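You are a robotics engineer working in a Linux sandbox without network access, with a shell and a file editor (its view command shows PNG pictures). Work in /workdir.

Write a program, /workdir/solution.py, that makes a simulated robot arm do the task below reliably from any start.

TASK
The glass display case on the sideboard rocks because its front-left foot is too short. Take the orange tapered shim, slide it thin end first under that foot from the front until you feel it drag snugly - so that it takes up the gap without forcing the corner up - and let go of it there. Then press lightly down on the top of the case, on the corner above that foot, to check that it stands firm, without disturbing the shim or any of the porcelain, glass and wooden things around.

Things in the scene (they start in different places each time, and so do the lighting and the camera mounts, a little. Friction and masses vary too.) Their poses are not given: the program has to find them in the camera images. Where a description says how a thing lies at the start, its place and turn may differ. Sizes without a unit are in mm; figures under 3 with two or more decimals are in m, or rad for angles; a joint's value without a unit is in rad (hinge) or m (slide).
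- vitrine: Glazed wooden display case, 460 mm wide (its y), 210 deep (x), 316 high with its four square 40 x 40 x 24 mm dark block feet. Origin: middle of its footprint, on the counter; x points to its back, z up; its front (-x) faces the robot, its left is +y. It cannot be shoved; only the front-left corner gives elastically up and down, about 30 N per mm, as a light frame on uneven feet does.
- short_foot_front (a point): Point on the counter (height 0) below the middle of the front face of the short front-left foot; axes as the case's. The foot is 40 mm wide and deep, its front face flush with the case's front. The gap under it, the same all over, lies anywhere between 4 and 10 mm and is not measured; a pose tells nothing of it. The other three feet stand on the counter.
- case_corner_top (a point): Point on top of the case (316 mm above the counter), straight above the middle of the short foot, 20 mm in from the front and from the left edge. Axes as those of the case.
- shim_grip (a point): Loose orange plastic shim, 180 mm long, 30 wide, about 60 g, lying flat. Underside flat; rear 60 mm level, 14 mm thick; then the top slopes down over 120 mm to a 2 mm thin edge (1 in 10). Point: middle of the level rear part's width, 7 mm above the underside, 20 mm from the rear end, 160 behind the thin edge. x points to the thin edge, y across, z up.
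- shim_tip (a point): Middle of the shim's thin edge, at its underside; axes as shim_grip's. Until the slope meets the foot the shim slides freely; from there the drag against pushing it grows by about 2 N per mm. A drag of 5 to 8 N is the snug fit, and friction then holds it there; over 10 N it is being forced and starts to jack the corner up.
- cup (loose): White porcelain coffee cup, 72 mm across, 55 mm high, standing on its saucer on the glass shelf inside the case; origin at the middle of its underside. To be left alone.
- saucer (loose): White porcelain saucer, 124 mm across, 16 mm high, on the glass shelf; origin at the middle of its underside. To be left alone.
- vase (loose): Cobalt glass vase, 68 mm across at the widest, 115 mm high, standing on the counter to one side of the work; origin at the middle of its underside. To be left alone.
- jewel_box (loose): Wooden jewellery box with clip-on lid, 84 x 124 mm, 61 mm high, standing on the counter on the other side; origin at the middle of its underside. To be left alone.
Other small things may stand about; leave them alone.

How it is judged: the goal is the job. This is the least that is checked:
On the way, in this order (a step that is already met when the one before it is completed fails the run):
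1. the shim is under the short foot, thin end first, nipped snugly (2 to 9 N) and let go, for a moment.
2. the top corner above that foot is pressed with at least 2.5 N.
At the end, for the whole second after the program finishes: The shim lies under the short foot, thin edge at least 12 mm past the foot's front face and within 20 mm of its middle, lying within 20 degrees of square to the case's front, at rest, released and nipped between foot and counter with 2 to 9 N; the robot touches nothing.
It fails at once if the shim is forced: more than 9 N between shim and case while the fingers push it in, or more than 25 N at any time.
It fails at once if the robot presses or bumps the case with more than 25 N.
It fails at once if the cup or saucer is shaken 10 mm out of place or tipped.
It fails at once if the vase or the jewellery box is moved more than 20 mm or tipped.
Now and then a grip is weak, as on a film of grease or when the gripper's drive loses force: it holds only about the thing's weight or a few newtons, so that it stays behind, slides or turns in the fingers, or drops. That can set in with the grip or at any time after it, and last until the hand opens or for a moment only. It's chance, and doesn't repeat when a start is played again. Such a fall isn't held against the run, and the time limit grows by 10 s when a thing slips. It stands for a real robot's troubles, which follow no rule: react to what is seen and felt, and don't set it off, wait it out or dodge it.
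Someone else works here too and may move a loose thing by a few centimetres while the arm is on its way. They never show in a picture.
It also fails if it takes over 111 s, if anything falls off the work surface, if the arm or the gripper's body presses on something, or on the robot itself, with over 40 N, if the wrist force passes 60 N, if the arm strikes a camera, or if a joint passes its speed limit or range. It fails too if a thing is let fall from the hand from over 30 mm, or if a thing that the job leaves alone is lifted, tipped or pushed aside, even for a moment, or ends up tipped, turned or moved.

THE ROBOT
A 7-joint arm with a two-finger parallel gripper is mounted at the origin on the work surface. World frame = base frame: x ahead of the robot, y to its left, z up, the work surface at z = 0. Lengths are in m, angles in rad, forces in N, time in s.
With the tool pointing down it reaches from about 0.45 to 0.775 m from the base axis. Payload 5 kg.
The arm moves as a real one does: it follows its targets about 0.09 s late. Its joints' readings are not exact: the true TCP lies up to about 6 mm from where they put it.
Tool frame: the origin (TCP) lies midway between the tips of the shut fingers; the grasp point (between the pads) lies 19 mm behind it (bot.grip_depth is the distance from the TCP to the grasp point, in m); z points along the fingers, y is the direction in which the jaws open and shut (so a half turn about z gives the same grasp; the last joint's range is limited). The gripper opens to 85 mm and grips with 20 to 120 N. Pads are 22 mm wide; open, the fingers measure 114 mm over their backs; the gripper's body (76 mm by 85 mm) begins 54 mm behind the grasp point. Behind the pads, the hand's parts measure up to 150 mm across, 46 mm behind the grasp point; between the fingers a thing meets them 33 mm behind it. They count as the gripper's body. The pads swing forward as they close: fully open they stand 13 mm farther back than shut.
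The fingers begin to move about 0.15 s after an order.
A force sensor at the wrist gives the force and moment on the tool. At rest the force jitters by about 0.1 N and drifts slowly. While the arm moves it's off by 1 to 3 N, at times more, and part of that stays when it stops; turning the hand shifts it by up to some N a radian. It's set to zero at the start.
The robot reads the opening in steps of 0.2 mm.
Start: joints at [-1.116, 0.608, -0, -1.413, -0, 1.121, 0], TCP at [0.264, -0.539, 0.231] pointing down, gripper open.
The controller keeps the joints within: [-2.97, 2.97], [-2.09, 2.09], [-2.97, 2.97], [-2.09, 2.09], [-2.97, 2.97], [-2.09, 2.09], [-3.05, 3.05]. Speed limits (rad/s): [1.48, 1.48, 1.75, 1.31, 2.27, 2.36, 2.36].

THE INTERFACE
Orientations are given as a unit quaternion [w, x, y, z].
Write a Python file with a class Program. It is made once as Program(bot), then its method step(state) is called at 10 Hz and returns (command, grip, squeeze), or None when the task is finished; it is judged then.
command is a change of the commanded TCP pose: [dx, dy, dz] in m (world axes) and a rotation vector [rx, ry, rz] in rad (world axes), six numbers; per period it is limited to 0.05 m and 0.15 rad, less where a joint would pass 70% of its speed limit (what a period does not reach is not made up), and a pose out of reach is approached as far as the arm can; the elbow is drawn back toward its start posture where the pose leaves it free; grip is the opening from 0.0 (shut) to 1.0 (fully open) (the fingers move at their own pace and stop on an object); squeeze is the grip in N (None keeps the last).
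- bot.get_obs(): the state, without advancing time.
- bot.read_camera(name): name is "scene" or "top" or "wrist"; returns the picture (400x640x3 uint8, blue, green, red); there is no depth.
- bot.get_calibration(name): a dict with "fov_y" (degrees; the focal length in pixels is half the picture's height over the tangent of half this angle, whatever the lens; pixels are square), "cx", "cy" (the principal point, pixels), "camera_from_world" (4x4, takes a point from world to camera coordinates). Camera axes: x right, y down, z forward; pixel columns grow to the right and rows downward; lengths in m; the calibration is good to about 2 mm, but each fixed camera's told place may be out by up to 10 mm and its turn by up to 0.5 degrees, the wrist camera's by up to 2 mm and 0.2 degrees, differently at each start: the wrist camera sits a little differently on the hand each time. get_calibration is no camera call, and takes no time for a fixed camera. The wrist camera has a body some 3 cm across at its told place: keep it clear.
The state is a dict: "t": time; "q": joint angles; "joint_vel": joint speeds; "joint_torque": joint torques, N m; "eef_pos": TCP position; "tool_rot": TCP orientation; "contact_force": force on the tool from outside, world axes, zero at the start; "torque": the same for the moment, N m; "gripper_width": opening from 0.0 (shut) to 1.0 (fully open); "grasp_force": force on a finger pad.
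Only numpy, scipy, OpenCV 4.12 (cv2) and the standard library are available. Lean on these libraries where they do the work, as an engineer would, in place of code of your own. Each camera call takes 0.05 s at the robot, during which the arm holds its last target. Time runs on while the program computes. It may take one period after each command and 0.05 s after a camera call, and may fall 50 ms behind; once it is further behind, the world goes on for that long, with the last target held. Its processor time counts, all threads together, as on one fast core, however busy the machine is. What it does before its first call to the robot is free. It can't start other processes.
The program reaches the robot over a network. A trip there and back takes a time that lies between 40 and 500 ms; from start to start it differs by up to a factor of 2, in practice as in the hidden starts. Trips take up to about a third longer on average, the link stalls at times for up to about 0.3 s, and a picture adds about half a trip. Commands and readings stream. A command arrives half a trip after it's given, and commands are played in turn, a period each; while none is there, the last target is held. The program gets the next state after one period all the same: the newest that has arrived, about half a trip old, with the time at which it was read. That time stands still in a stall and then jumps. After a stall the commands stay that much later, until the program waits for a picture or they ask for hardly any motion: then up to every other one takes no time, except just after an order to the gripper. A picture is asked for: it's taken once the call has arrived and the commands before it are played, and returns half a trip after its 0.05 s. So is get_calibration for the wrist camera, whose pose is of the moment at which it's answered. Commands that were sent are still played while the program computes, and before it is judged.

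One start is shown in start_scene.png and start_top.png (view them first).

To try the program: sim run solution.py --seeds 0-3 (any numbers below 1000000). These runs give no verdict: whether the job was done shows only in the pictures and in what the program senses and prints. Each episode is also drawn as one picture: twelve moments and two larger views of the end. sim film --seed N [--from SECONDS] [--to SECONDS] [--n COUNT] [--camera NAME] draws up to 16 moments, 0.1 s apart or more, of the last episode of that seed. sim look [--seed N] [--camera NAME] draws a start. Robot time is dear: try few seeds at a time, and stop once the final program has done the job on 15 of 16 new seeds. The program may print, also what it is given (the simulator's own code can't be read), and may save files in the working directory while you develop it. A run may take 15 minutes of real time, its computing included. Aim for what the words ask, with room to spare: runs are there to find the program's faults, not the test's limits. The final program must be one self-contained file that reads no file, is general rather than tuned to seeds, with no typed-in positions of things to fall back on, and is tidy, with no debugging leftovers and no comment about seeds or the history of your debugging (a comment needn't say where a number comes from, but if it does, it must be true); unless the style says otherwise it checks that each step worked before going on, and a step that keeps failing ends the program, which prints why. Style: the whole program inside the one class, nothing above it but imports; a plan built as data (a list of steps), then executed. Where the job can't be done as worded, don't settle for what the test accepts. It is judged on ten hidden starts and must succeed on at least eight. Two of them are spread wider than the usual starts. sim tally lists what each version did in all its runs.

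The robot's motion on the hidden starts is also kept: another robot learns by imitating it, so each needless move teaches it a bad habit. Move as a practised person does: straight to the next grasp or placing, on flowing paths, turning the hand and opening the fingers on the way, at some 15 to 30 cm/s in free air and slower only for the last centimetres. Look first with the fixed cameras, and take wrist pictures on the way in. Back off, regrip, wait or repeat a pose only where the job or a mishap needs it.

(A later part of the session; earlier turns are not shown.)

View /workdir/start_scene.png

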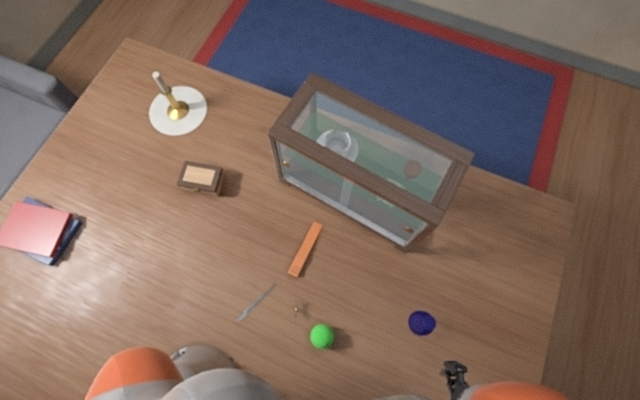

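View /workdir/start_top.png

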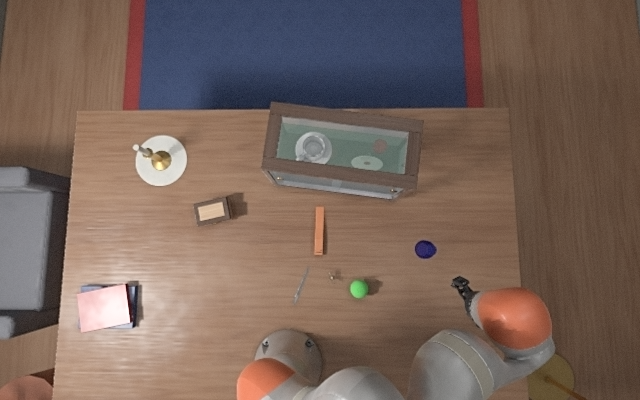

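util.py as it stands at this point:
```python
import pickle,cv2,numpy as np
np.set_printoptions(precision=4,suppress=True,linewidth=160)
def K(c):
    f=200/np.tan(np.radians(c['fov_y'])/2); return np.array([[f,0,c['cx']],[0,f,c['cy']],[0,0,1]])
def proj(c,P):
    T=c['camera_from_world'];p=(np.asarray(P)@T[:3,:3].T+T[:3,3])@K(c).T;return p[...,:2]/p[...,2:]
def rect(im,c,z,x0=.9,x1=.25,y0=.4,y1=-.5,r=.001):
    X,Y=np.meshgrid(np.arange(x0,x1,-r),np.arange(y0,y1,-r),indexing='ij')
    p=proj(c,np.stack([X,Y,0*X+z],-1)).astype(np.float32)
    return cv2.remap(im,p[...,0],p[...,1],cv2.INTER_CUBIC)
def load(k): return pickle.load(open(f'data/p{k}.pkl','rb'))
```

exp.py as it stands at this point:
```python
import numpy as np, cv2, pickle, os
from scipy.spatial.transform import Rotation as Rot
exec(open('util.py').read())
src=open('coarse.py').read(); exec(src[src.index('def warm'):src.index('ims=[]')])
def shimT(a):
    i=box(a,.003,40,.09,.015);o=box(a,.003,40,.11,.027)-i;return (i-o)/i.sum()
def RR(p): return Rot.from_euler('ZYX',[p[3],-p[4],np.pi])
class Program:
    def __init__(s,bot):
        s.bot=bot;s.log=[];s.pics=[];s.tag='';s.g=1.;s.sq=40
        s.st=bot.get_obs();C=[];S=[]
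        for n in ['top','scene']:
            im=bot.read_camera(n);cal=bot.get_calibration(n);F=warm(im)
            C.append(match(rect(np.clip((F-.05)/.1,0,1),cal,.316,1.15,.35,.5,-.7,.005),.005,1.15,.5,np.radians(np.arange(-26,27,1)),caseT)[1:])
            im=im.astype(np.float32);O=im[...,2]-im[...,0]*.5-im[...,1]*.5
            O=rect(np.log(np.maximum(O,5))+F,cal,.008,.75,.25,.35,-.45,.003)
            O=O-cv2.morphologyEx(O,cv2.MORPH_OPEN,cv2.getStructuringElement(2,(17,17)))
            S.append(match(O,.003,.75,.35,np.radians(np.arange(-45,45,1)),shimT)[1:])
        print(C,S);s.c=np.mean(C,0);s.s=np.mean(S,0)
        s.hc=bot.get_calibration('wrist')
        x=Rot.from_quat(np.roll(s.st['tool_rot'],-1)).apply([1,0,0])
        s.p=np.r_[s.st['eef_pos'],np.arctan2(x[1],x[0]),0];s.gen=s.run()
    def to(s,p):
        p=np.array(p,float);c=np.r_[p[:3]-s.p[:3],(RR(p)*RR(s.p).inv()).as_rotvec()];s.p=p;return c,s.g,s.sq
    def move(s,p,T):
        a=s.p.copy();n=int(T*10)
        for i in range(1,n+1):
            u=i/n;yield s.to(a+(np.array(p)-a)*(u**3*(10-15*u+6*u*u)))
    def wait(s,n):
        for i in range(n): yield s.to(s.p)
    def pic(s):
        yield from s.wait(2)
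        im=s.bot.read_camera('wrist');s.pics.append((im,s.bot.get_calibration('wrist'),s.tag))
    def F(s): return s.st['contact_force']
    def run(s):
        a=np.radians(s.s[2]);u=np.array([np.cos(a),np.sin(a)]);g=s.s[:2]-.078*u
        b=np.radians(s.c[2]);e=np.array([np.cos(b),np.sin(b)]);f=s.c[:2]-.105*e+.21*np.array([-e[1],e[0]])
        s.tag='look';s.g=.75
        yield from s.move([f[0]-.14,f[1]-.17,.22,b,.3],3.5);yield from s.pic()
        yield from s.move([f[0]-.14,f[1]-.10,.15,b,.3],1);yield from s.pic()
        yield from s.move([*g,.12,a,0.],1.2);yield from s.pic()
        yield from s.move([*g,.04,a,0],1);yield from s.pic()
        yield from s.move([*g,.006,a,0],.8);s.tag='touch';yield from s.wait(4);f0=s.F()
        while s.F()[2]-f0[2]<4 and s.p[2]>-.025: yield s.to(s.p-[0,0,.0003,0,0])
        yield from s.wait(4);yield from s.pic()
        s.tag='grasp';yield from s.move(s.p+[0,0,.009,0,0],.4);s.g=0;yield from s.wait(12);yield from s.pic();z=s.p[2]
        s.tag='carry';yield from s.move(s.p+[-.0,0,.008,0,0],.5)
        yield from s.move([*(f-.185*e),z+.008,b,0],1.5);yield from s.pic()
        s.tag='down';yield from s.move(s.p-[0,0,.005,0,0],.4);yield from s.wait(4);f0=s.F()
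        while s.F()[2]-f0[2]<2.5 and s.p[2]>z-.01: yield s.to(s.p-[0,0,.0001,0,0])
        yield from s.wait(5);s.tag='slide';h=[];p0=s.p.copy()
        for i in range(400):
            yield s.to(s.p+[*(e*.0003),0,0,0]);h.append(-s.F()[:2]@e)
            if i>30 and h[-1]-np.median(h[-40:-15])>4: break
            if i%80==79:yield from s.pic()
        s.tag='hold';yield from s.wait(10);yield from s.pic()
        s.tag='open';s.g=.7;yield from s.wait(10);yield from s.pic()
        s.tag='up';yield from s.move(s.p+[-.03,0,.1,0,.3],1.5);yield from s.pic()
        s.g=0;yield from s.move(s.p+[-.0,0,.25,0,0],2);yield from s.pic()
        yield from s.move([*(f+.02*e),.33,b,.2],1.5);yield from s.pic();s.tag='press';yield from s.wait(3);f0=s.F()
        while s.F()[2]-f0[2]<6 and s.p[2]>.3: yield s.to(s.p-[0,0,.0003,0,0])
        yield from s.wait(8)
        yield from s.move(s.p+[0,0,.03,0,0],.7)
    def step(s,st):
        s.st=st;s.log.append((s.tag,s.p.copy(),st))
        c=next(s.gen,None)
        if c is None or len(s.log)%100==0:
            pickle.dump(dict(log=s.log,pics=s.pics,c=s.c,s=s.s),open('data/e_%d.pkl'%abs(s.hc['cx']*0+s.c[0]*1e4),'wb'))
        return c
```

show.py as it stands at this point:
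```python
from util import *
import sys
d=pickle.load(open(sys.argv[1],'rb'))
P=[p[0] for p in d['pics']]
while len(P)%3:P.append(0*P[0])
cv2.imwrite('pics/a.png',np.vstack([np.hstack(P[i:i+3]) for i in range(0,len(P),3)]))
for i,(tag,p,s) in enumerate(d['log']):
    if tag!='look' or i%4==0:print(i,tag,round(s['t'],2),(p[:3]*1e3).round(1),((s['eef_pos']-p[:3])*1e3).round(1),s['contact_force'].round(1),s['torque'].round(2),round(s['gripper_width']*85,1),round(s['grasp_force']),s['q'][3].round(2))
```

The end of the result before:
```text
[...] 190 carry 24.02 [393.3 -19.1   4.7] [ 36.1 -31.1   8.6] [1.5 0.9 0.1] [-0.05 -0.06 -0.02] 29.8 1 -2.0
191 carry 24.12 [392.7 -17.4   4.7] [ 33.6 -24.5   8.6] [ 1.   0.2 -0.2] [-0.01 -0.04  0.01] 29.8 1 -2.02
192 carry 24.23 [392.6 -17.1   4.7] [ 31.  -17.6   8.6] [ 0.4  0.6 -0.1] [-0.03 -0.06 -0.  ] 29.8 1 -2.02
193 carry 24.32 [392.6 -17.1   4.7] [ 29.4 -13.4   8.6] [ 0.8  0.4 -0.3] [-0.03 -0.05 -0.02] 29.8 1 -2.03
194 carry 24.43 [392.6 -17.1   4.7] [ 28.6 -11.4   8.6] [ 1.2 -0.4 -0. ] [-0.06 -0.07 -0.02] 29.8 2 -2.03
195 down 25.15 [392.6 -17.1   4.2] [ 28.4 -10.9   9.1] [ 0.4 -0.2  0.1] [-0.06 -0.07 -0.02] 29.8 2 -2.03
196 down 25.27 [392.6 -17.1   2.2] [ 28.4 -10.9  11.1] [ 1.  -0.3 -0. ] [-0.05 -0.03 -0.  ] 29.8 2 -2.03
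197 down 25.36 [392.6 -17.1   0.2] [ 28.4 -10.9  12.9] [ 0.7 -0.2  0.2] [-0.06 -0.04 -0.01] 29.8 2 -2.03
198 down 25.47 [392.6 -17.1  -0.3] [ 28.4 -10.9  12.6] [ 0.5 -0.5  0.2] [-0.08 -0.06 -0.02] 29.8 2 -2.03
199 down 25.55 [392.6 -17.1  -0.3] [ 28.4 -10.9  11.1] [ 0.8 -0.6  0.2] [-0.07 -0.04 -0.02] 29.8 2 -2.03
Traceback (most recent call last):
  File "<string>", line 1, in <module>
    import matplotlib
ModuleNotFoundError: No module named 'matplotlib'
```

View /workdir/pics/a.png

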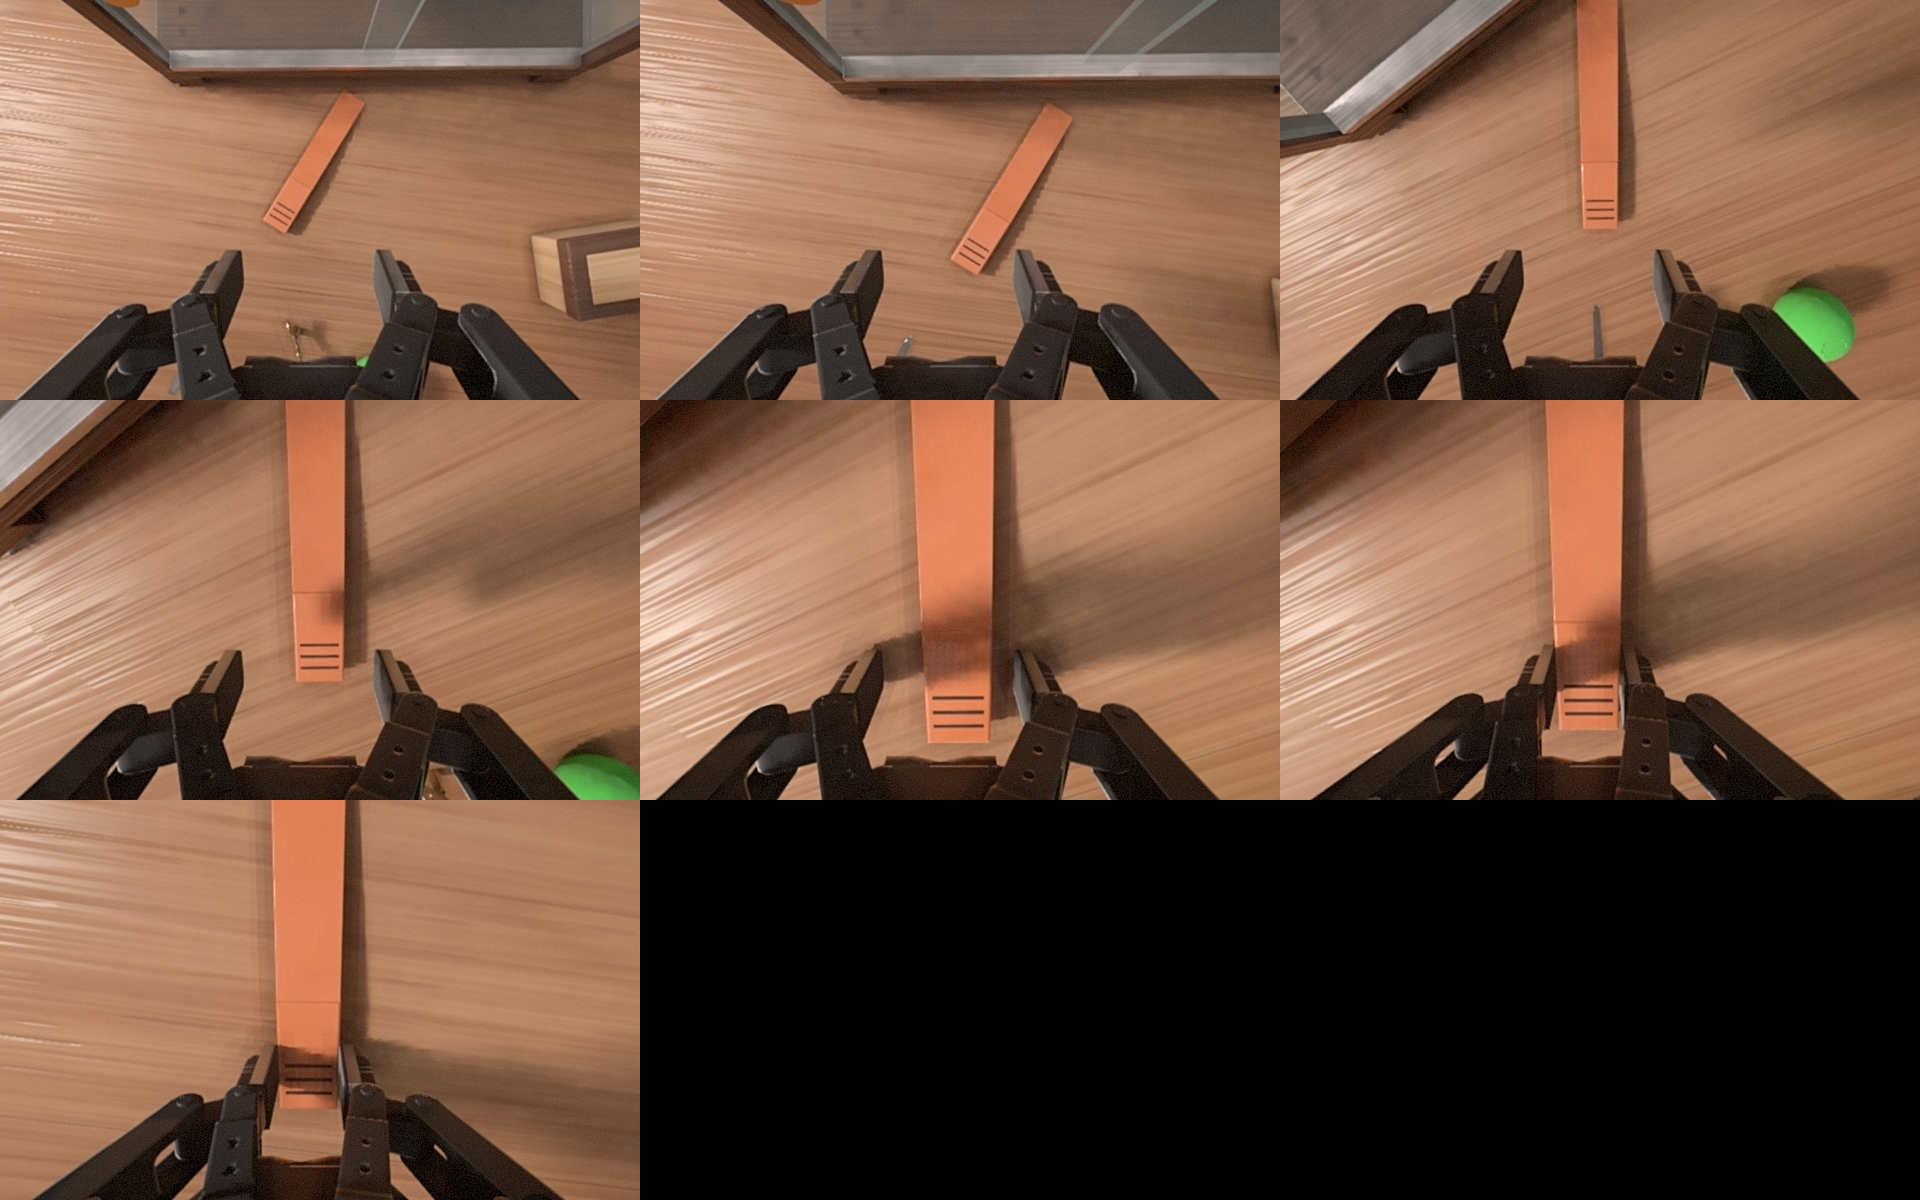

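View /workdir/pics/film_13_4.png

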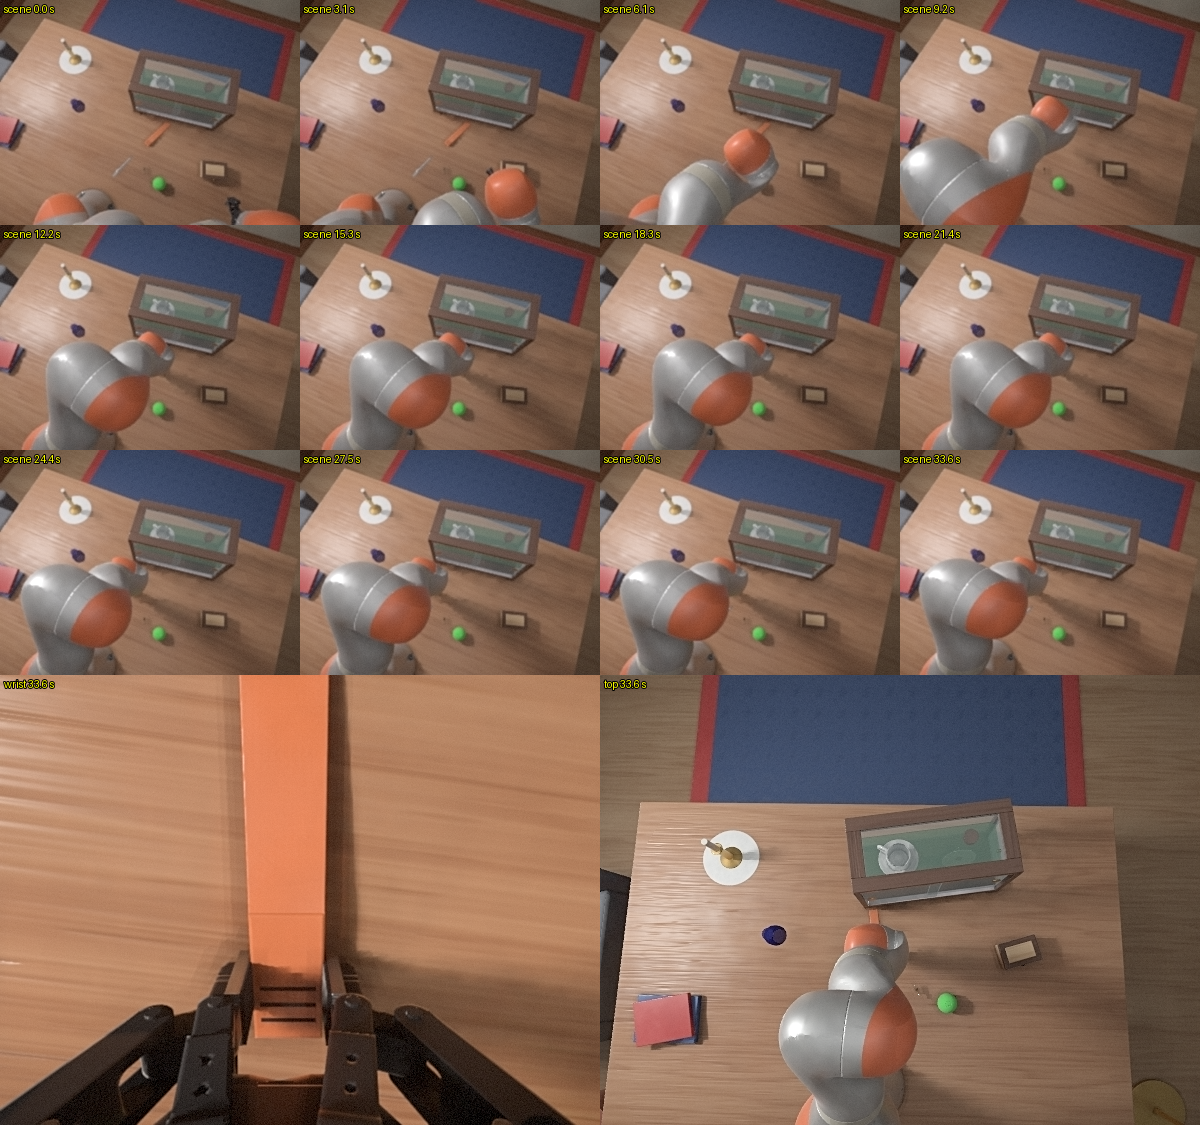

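```bash
cd /workdir; python3 -c "
from util import *
d=pickle.load(open('data/e_7074.pkl','rb'))
P=d['pics']
g=lambda im:(255*(im/255.)**.6).astype(np.uint8)
z=lambda im:cv2.resize(g(im),None,fx=5,fy=5,interpolation=cv2.INTER_CUBIC)
cv2.imwrite('pics/a.png',np.vstack([np.hstack([z(P[0][0][0:110,70:250]),z(P[0][0][0:110,460:640])]),np.hstack([z(P[1][0][0:110,100:280]),z(P[2][0][50:160,0:180])])]))
from scipy.optimize import least_squares
for k,(r0,r1,c0,c1) in enumerate([(60,76,190,560),(68,86,220,635)]):
    im=cv2.GaussianBlur(P[k][0][...,0].astype(float),(0,0),.8);gr=-np.gradient(im,axis=0)
    pts=[]
    for c in range(c0,c1):
        i=r0+np.argmax(gr[r0:r1,c]);a,b,e=gr[i-1:i+2,c];pts.append((c,i+.5*(a-e)/(a-2*b+e)))
    pts=np.array(pts);Kc=K(P[k][1])
    def res(p):
        u=cv2.undistortPoints(pts[:,None],Kc,np.array([p[0],0,0,0]))[:,0];return (u[:,1]-p[1]*u[:,0]-p[2])*318
    r=least_squares(res,[0,0,-.4],loss='soft_l1',f_scale=.2);print(r.x,np.median(abs(r.fun)))
"
```

View /workdir/pics/a.png

```text
[ 0.004  -0.0072 -0.4121] 0.17012192632332074
[-0.0332 -0.0239 -0.3784] 0.15266457495731256
```

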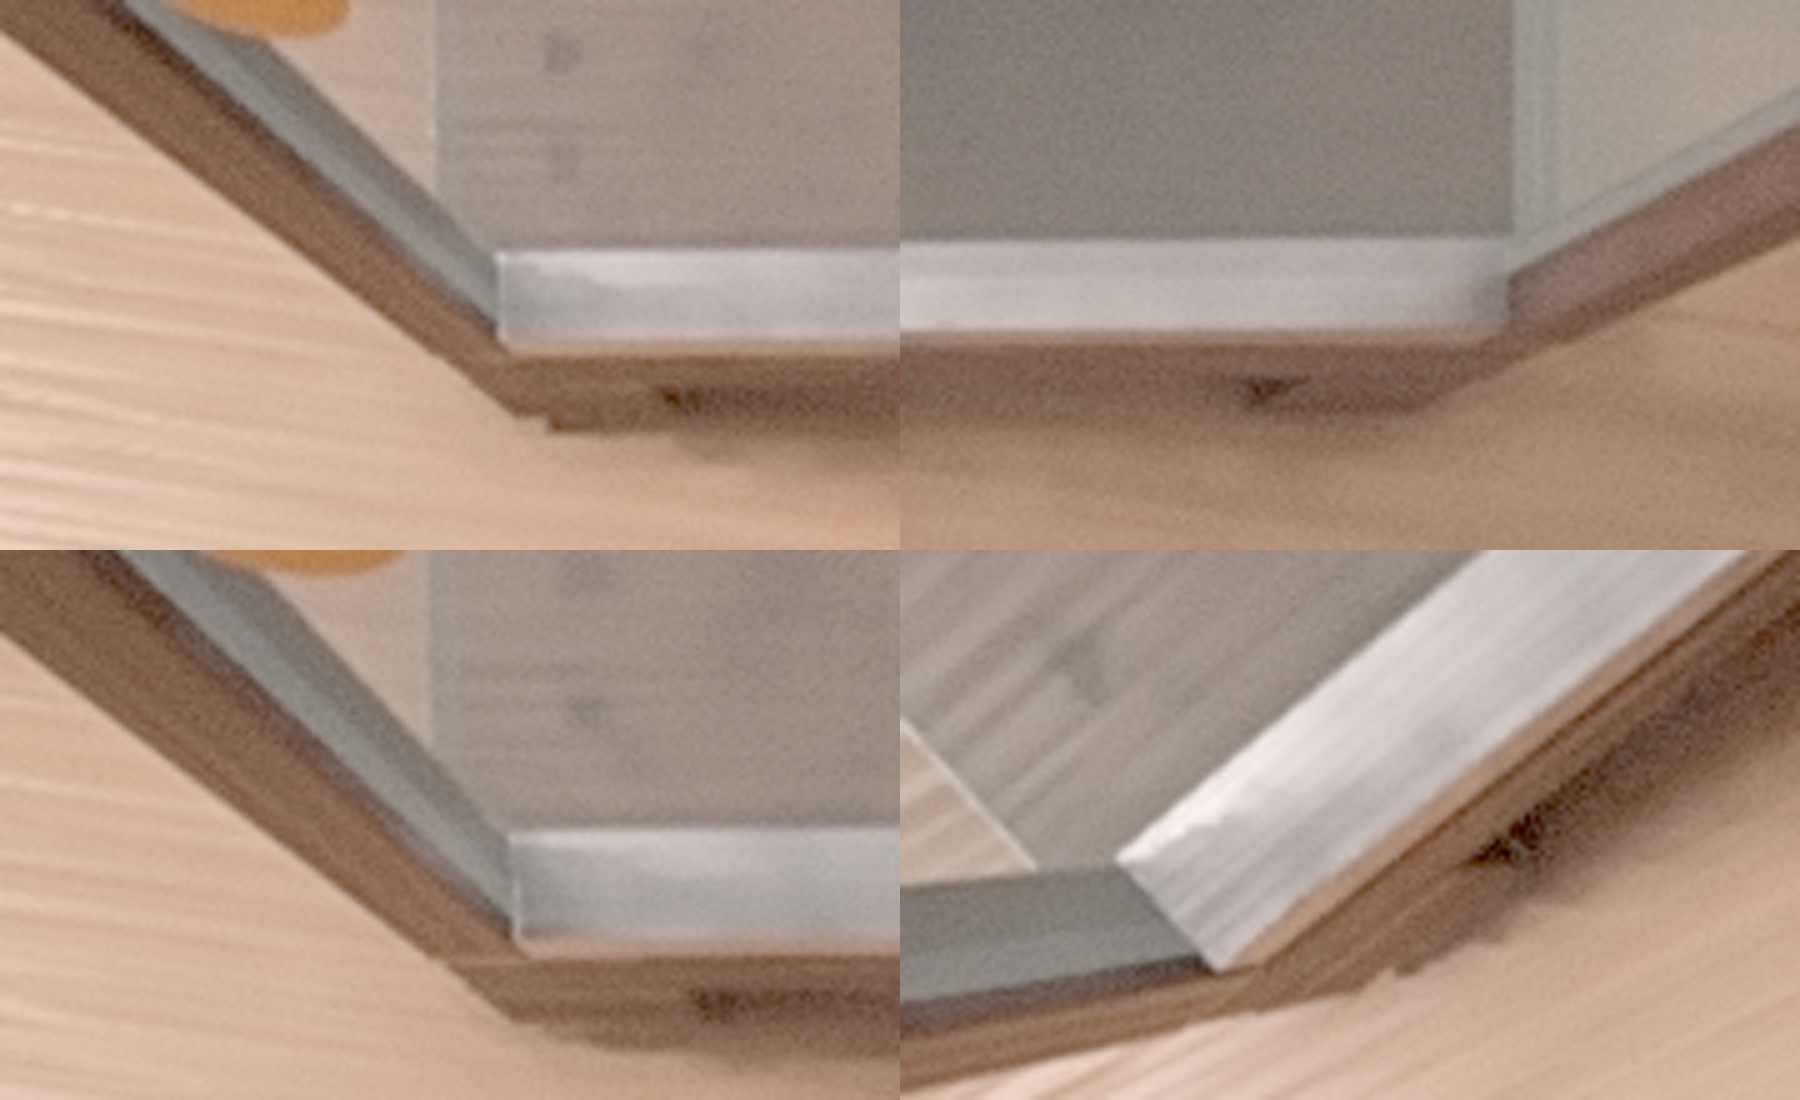

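```bash
cd /workdir; python3 - <<'E'
s=open('exp.py').read()
a=s.index("        s.tag='look'");b=s.index("    def step")
s=s[:a]+'''        s.tag='look';s.g=.6;n=np.array([-e[1],e[0]])
        for k,(du,dv,z,dy,t) in enumerate([(-.15,-.25,.26,0,.3),(-.19,-.1,.36,0,.45),(-.17,.0,.22,0,.3),(-.17,.1,.16,-.4,.3),(-.17,-.08,.10,.4,.25)]):
            yield from s.move([*(f+du*e+dv*n),z,b+dy,t],3 if k==0 else 1.5);yield from s.pic()
        yield from s.move([*g,.08,a,0.],1.5);yield from s.pic()
        yield from s.move([*g,.04,a,0],.8);yield from s.pic()
        yield from s.move([*g,.008,a,0],.8);yield from s.pic()
        s.tag='grasp';s.g=0;yield from s.wait(8);yield from s.pic();z=s.p[2]
        s.tag='carry';yield from s.move(s.p+[-.015,0,.008,0,0],.5)
        yield from s.move([*(f-.185*e),z+.008,b,0],1.5)
        yield from s.move(s.p-[0,0,.006,0,0],.4);s.g=.5;yield from s.wait(4);yield from s.pic()
        yield from s.move([*(f-.225*e),z,b,0],.8);s.g=0;yield from s.wait(5);yield from s.pic()
        s.tag='touch';f0=s.F()
        while s.F()[2]-f0[2]<2 and s.p[2]>-.012: yield s.to(s.p-[0,0,.0001,0,0])
        yield from s.wait(4);s.tag='rise';yield from s.move(s.p+[0,0,.0065,0,0],.4);s.g=.12;yield from s.wait(5)
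        s.tag='slide';yield from s.move(s.p+[*(e*.035),0,0,0],1.5);h=[]
        for i in range(400):
            yield s.to(s.p+[*(e*.0003),0,0,.0006]);h.append(-s.F()[:2]@e)
            if i>25 and h[-1]-np.median(h[-40:-15])>3: break
        s.tag='hold';yield from s.wait(10);yield from s.pic()
        s.tag='back';yield from s.move(s.p+[*(-e*.003),0,0,0],2);yield from s.wait(6);yield from s.pic()
        s.tag='up';yield from s.move(s.p+[-.04,0,.15,0,.15],1.5);yield from s.pic()
        s.g=0;yield from s.move(s.p+[-.0,0,.2,0,0],1.5);yield from s.pic()
        yield from s.move([*(f+.02*e),.326,b,.0],1.5);yield from s.pic();s.tag='press';yield from s.wait(3);f0=s.F()
        while s.F()[2]-f0[2]<3 and s.p[2]>.3: yield s.to(s.p-[0,0,.0001,0,0])
        yield from s.wait(8);s.tag='end'
        yield from s.move(s.p+[0,0,.03,0,0],.7)
'''+s[b:].replace('%100','%10')
open('exp.py','w').write(s)
E
sed -i "s/if tag!='look' or i%4==0:/if tag in sys.argv[2].split(',') and (len(sys.argv)<4 or i%int(sys.argv[3])==0):/" show.py
sim run exp.py --seeds 1; ls data/e*
```

```text
seed 1: stopped at 18.74 s: the force at the wrist passed 60 N (18.74 s, 0.33 s of it while the program computed)
  peaks (forces smoothed over 0.04 s; joint_speed as a share of its limit): {'wrist_N': 60.74, 'joint_speed': 0.7}
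  printed:
    [array([ 0.715, -0.075, -6.   ]), array([ 0.725, -0.085, -7.   ])] [array([ 0.528, -0.043, -7.   ]), array([ 0.54 , -0.058, -8.   ])]
seed 1 drawn, picture: /workdir/pics/film_14_1.png
1 run
data/e_7074.pkl
data/e_7199.pkl
```

```bash
cd /workdir; python3 show.py data/e_7199.pkl look,grasp 3 | tail -42
```

View /workdir/pics/a.png

```text
6 look 1.75 [ 275.1 -513.   233. ] [ -9.4 -21.1  -1.4] [-0.4 -0.4 -0.3] [-0.03  0.02  0.01] 51.8 0 -1.43
9 look 2.05 [ 295.9 -465.9  236. ] [-19.9 -44.9  -2.9] [-0.  -0.2  0.1] [-0.01  0.02  0.  ] 51.0 0 -1.5
12 look 2.35 [ 326.6 -396.7  240.4] [-29.  -65.9  -4.2] [0.3 0.1 0.3] [0.04 0.02 0.  ] 51.0 0 -1.63
15 look 2.65 [ 362.8 -314.9  245.7] [-35.  -79.9  -5. ] [0.5 0.3 0.8] [0.07 0.08 0.  ] 51.0 0 -1.78
18 look 2.95 [ 399.1 -233.1  250.9] [-35.  -80.1  -5. ] [-1.  -0.1  0.3] [0.08 0.13 0.02] 51.0 0 -1.92
21 look 3.25 [ 429.7 -164.   255.3] [-29.7 -67.8  -4.3] [ 1.   1.6 -0.8] [0.1  0.19 0.02] 51.0 0 -2.0
24 look 3.55 [ 450.6 -116.8  258.3] [-20.3 -46.4  -2.9] [ 0.2  1.6 -0.4] [0.1  0.24 0.02] 51.0 0 -2.04
27 look 3.85 [460.4 -94.7 259.8] [ -9.6 -21.9  -1.4] [ 0.8  1.5 -0.3] [0.07 0.3  0.03] 51.0 0 -2.05
30 look 4.15 [462.1 -90.9 260. ] [-1.8 -4.  -0.3] [0.5 0.9 0.3] [0.07 0.3  0.03] 51.0 0 -2.05
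33 look 5.03 [462.1 -90.5 260.3] [ 0.1 -0.4 -0.3] [-0.3  0.6 -0.1] [0.04 0.32 0.01] 51.0 0 -2.05
36 look 5.33 [459.3 -72.2 272.2] [  2.6 -17.7 -11.5] [-0.2  0.3  0.2] [0.02 0.34 0.01] 51.0 0 -2.05
39 look 5.62 [452.1 -23.7 303.8] [  7.  -47.1 -30.7] [-0.   0.3 -0.2] [ 0.    0.34 -0.01] 51.0 0 -2.07
42 look 5.92 [444.1  30.5 339. ] [  8.  -52.7 -34.3] [-0.5  1.1 -1. ] [0.01 0.4  0.02] 51.0 0 -2.09
45 look 6.22 [439.8  59.7 358.1] [  4.4 -28.8 -18.7] [-0.1  2.2  0.7] [0.08 0.45 0.04] 51.0 0 -2.09
48 look 6.53 [439.3  62.7 360. ] [ 0.5 -3.2 -2.1] [0.3 0.9 0.6] [0.09 0.47 0.02] 51.0 0 -2.07
51 look 7.4 [439.9  64.6 357.3] [-0.6 -1.9  2.7] [0.4 0.8 0.2] [0.04 0.5  0.02] 51.0 0 -2.07
54 look 7.7 [445.9  83.1 330.6] [ -5.7 -18.   25.9] [-0.  -0.1  1.1] [ 0.01  0.46 -0.  ] 51.0 0 -2.07
57 look 8.0 [456.9 117.3 281.3] [-10.5 -33.4  48. ] [-0.5  0.8  1.2] [0.03 0.44 0.02] 51.0 0 -2.07
60 look 8.3 [466.7 147.9 237.1] [ -9.4 -30.1  43.4] [-0.5  1.6  0.8] [0.06 0.4  0.03] 51.0 0 -2.05
63 look 8.6 [470.5 159.5 220.4] [ -3.7 -11.5  16.6] [-0.1  2.2 -0.9] [0.06 0.34 0.02] 51.0 0 -2.02
66 look 8.9 [470.5 159.8 220. ] [-0.2 -0.4  0.6] [0.1 0.8 0. ] [0.04 0.32 0.01] 51.0 0 -2.0
69 look 9.77 [471.2 165.5 216.5] [-0.6 -5.7  3.4] [0.2 0.6 0.5] [0.04 0.32 0.02] 51.0 0 -2.0
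72 look 10.07 [474.1 191.3 201. ] [ -2.8 -25.1  15.1] [0.6 0.2 0.3] [ 0.02  0.33 -0.01] 51.0 0 -1.99
75 look 10.37 [478.3 227.6 179. ] [ -3.9 -35.4  21.4] [ 0.4 -0.   0.8] [0.05 0.32 0.01] 51.0 0 -1.95
78 look 10.67 [481.2 253.4 163.5] [ -2.8 -25.3  15.3] [-0.3  0.9  0.2] [0.15 0.29 0.01] 51.0 0 -1.87
81 look 10.97 [481.9 259.1 160. ] [-0.7 -5.8  3.6] [0.3 1.4 0.8] [0.19 0.28 0.03] 51.0 0 -1.81
84 look 11.83 [481.8 258.7 159.8] [0.1 0.5 0.2] [0.1 0.1 0.2] [0.16 0.28 0.01] 51.0 0 -1.79
87 look 12.13 [479.4 237.3 152.7] [ 2.3 20.6  6.9] [0.1 0.8 0. ] [0.18 0.29 0.02] 51.0 0 -1.8
90 look 12.43 [472.9 180.9 133.7] [ 6.3 53.8 17.9] [0.3 0.6 0.8] [0.17 0.27 0.01] 51.0 0 -1.87
93 look 12.72 [465.8 117.8 112.6] [ 7.3 61.3 20.4] [-0.3 -0.1  1.1] [0.05 0.29 0.01] 51.0 0 -2.01
96 look 13.03 [461.9  83.7 101.2] [ 7.6 35.3 11.6] [-0.9  0.7  0.4] [-0.07  0.3   0.02] 51.0 0 -2.09
99 look 13.33 [461.5  80.3 100. ] [11.4  6.8  2.4] [ 0.7  0.3 -0.1] [-0.11  0.25  0.  ] 51.0 0 -2.09
102 look 14.19 [461.4  78.   99.6] [11.6  5.9  1.8] [0.1 1.3 0.3] [-0.07  0.26  0.05] 51.0 0 -2.09
105 look 14.49 [460.5  55.   95.8] [12.4 25.6  5. ] [0.  1.7 0.2] [-0.05  0.24  0.02] 51.0 0 -2.09
108 look 14.79 [458.8  12.5  88.8] [13.2 43.9  8. ] [0.9 0.8 0.2] [-0.02  0.21  0.02] 51.0 0 -2.06
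111 look 15.09 [457.3 -25.6  82.4] [13.1 39.5  7.3] [0.3 0.2 0.9] [-0.02  0.1   0.  ] 51.0 0 -2.0
114 look 15.38 [456.7 -40.   80.1] [12.2 17.8  3.7] [ 1.2 -0.5  0. ] [-0.02  0.02  0.03] 51.0 0 -1.94
117 look 15.69 [456.7 -40.3  80. ] [11.5  4.1  1.4] [ 0.6  0.5 -0.3] [0.   0.   0.01] 51.0 0 -1.91
120 look 16.55 [456.7 -40.3  69. ] [11.5  3.6 12.2] [-0.3  1.1 -0.1] [ 0.01 -0.01  0.01] 51.0 0 -1.91
123 look 16.85 [456.7 -40.3  44.1] [11.6  3.6 24.6] [0.6 0.9 0. ] [ 0.01 -0.01  0.02] 51.0 0 -1.91
126 look 17.14 [456.7 -40.3  40. ] [11.5  3.6  6.2] [ 0.1  0.9 -0.8] [ 0.01 -0.02 -0.  ] 51.0 0 -1.91
129 look 18.01 [456.7 -40.3  36.7] [11.5  3.6  4.7] [ 0.5  0.8 -0. ] [-0.01  0.    0.01] 51.0 0 -1.91
```

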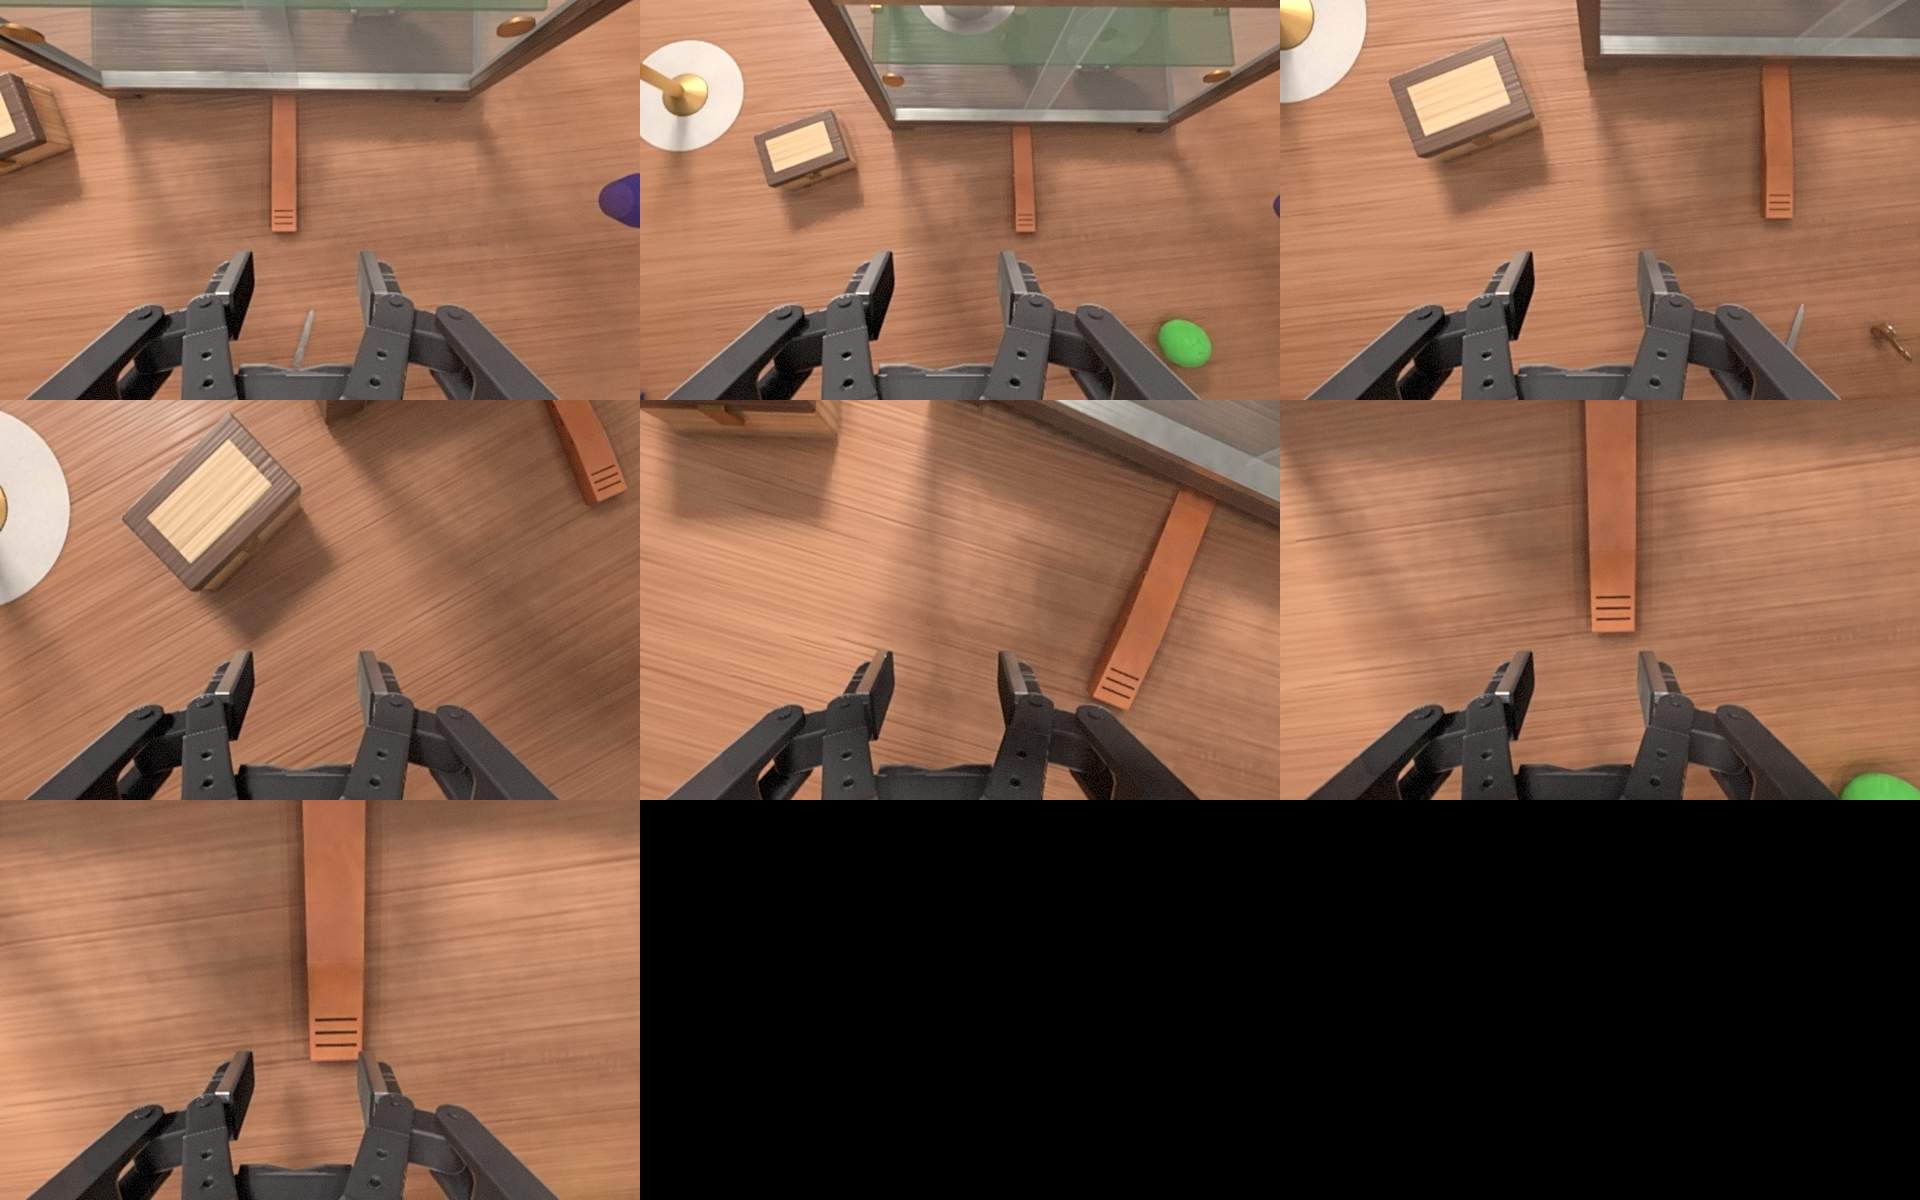

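```bash
cd /workdir; cat > ba.py <<'E'
from util import *
from scipy.optimize import least_squares
from scipy.ndimage import map_coordinates
def pj(c,P,k):
    T=c['camera_from_world'];p=P@T[:3,:3].T+T[:3,3];u=p[:,:2]/p[:,2:];u=u*(1+k*(u**2).sum(1,keepdims=True));Kc=K(c);return u*Kc[0,0]+Kc[:2,2]
def W(pose,P):
    c,s=np.cos(pose[2]),np.sin(pose[2]);return P@np.array([[c,s,0],[-s,c,0],[0,0,1]])+[pose[0],pose[1],pose[3] if len(pose)>3 else 0]
def edges(g):
    xt,zt,yt,xb,yo,yi=g
    # a,b,channel,sign
    return [((xt,-.19,zt),(xt,.19,zt),0,1),((xb,-.19,zt),(xb,.19,zt),1,-1),
      ((-.105,yo,.05),(-.105,yo,.2),1,-1),((-.105,-yo,.05),(-.105,-yo,.2),1,1),
      ((-.105,yi,.05),(-.105,yi,.2),0,-1),((-.105,-yi,.05),(-.105,-yi,.2),0,1),
      ((xt+.003,yt,zt),(xb-.003,yt,zt),1,1),((xt+.003,-yt,zt),(xb-.003,-yt,zt),1,-1)]
def feats(im):
    l=np.log(cv2.GaussianBlur(im.astype(np.float32),(0,0),.8)+8);return [l[...,0]-l[...,2],l[...,0]]
if __name__=='__main__':
  d=pickle.load(open('data/e_7199.pkl','rb'));V=[d['pics'][i] for i in (0,1,2,4)]
  def tri(obs):
    return least_squares(lambda X:np.concatenate([pj(V[i][1],X[None],0)[0]-p for i,p in obs]),[.6,0,0])
  for nm,o in dict(knobL=[(0,(24,35)),(1,(252,79))],knobR=[(0,(516,27)),(1,(577,76))],tl=[(0,(103,86)),(1,(255,121)),(2,(321,54))],tr=[(0,(472,89)),(1,(528,122))]).items():
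    r=tri(o);print(nm,r.x,r.fun)
  z=lambda im:cv2.resize((255*(im/255.)**.6).astype(np.uint8),None,fx=5,fy=5,interpolation=cv2.INTER_CUBIC)
  cv2.imwrite('pics/a.png',np.vstack([np.hstack([z(V[0][0][0:110,0:180]),z(V[0][0][0:110,400:580])]),np.hstack([z(V[1][0][40:150,180:360]),z(V[2][0][0:110,250:430])])]))
E
python3 ba.py
```

View /workdir/pics/a.png

```text
knobL [0.6417 0.112  0.1718] [-0.0266 -0.4633  0.0405  0.754 ]
knobR [ 0.6024 -0.2641  0.1759] [ 0.0625  0.4598 -0.0955 -0.7414]
tl [0.6428 0.1317 0.0521] [ 0.0122  0.8945  0.1992 -1.982  -0.1429  0.4568]
tr [ 0.5964 -0.298   0.0357] [ 0.1301  0.4139 -0.173  -0.5597]
```

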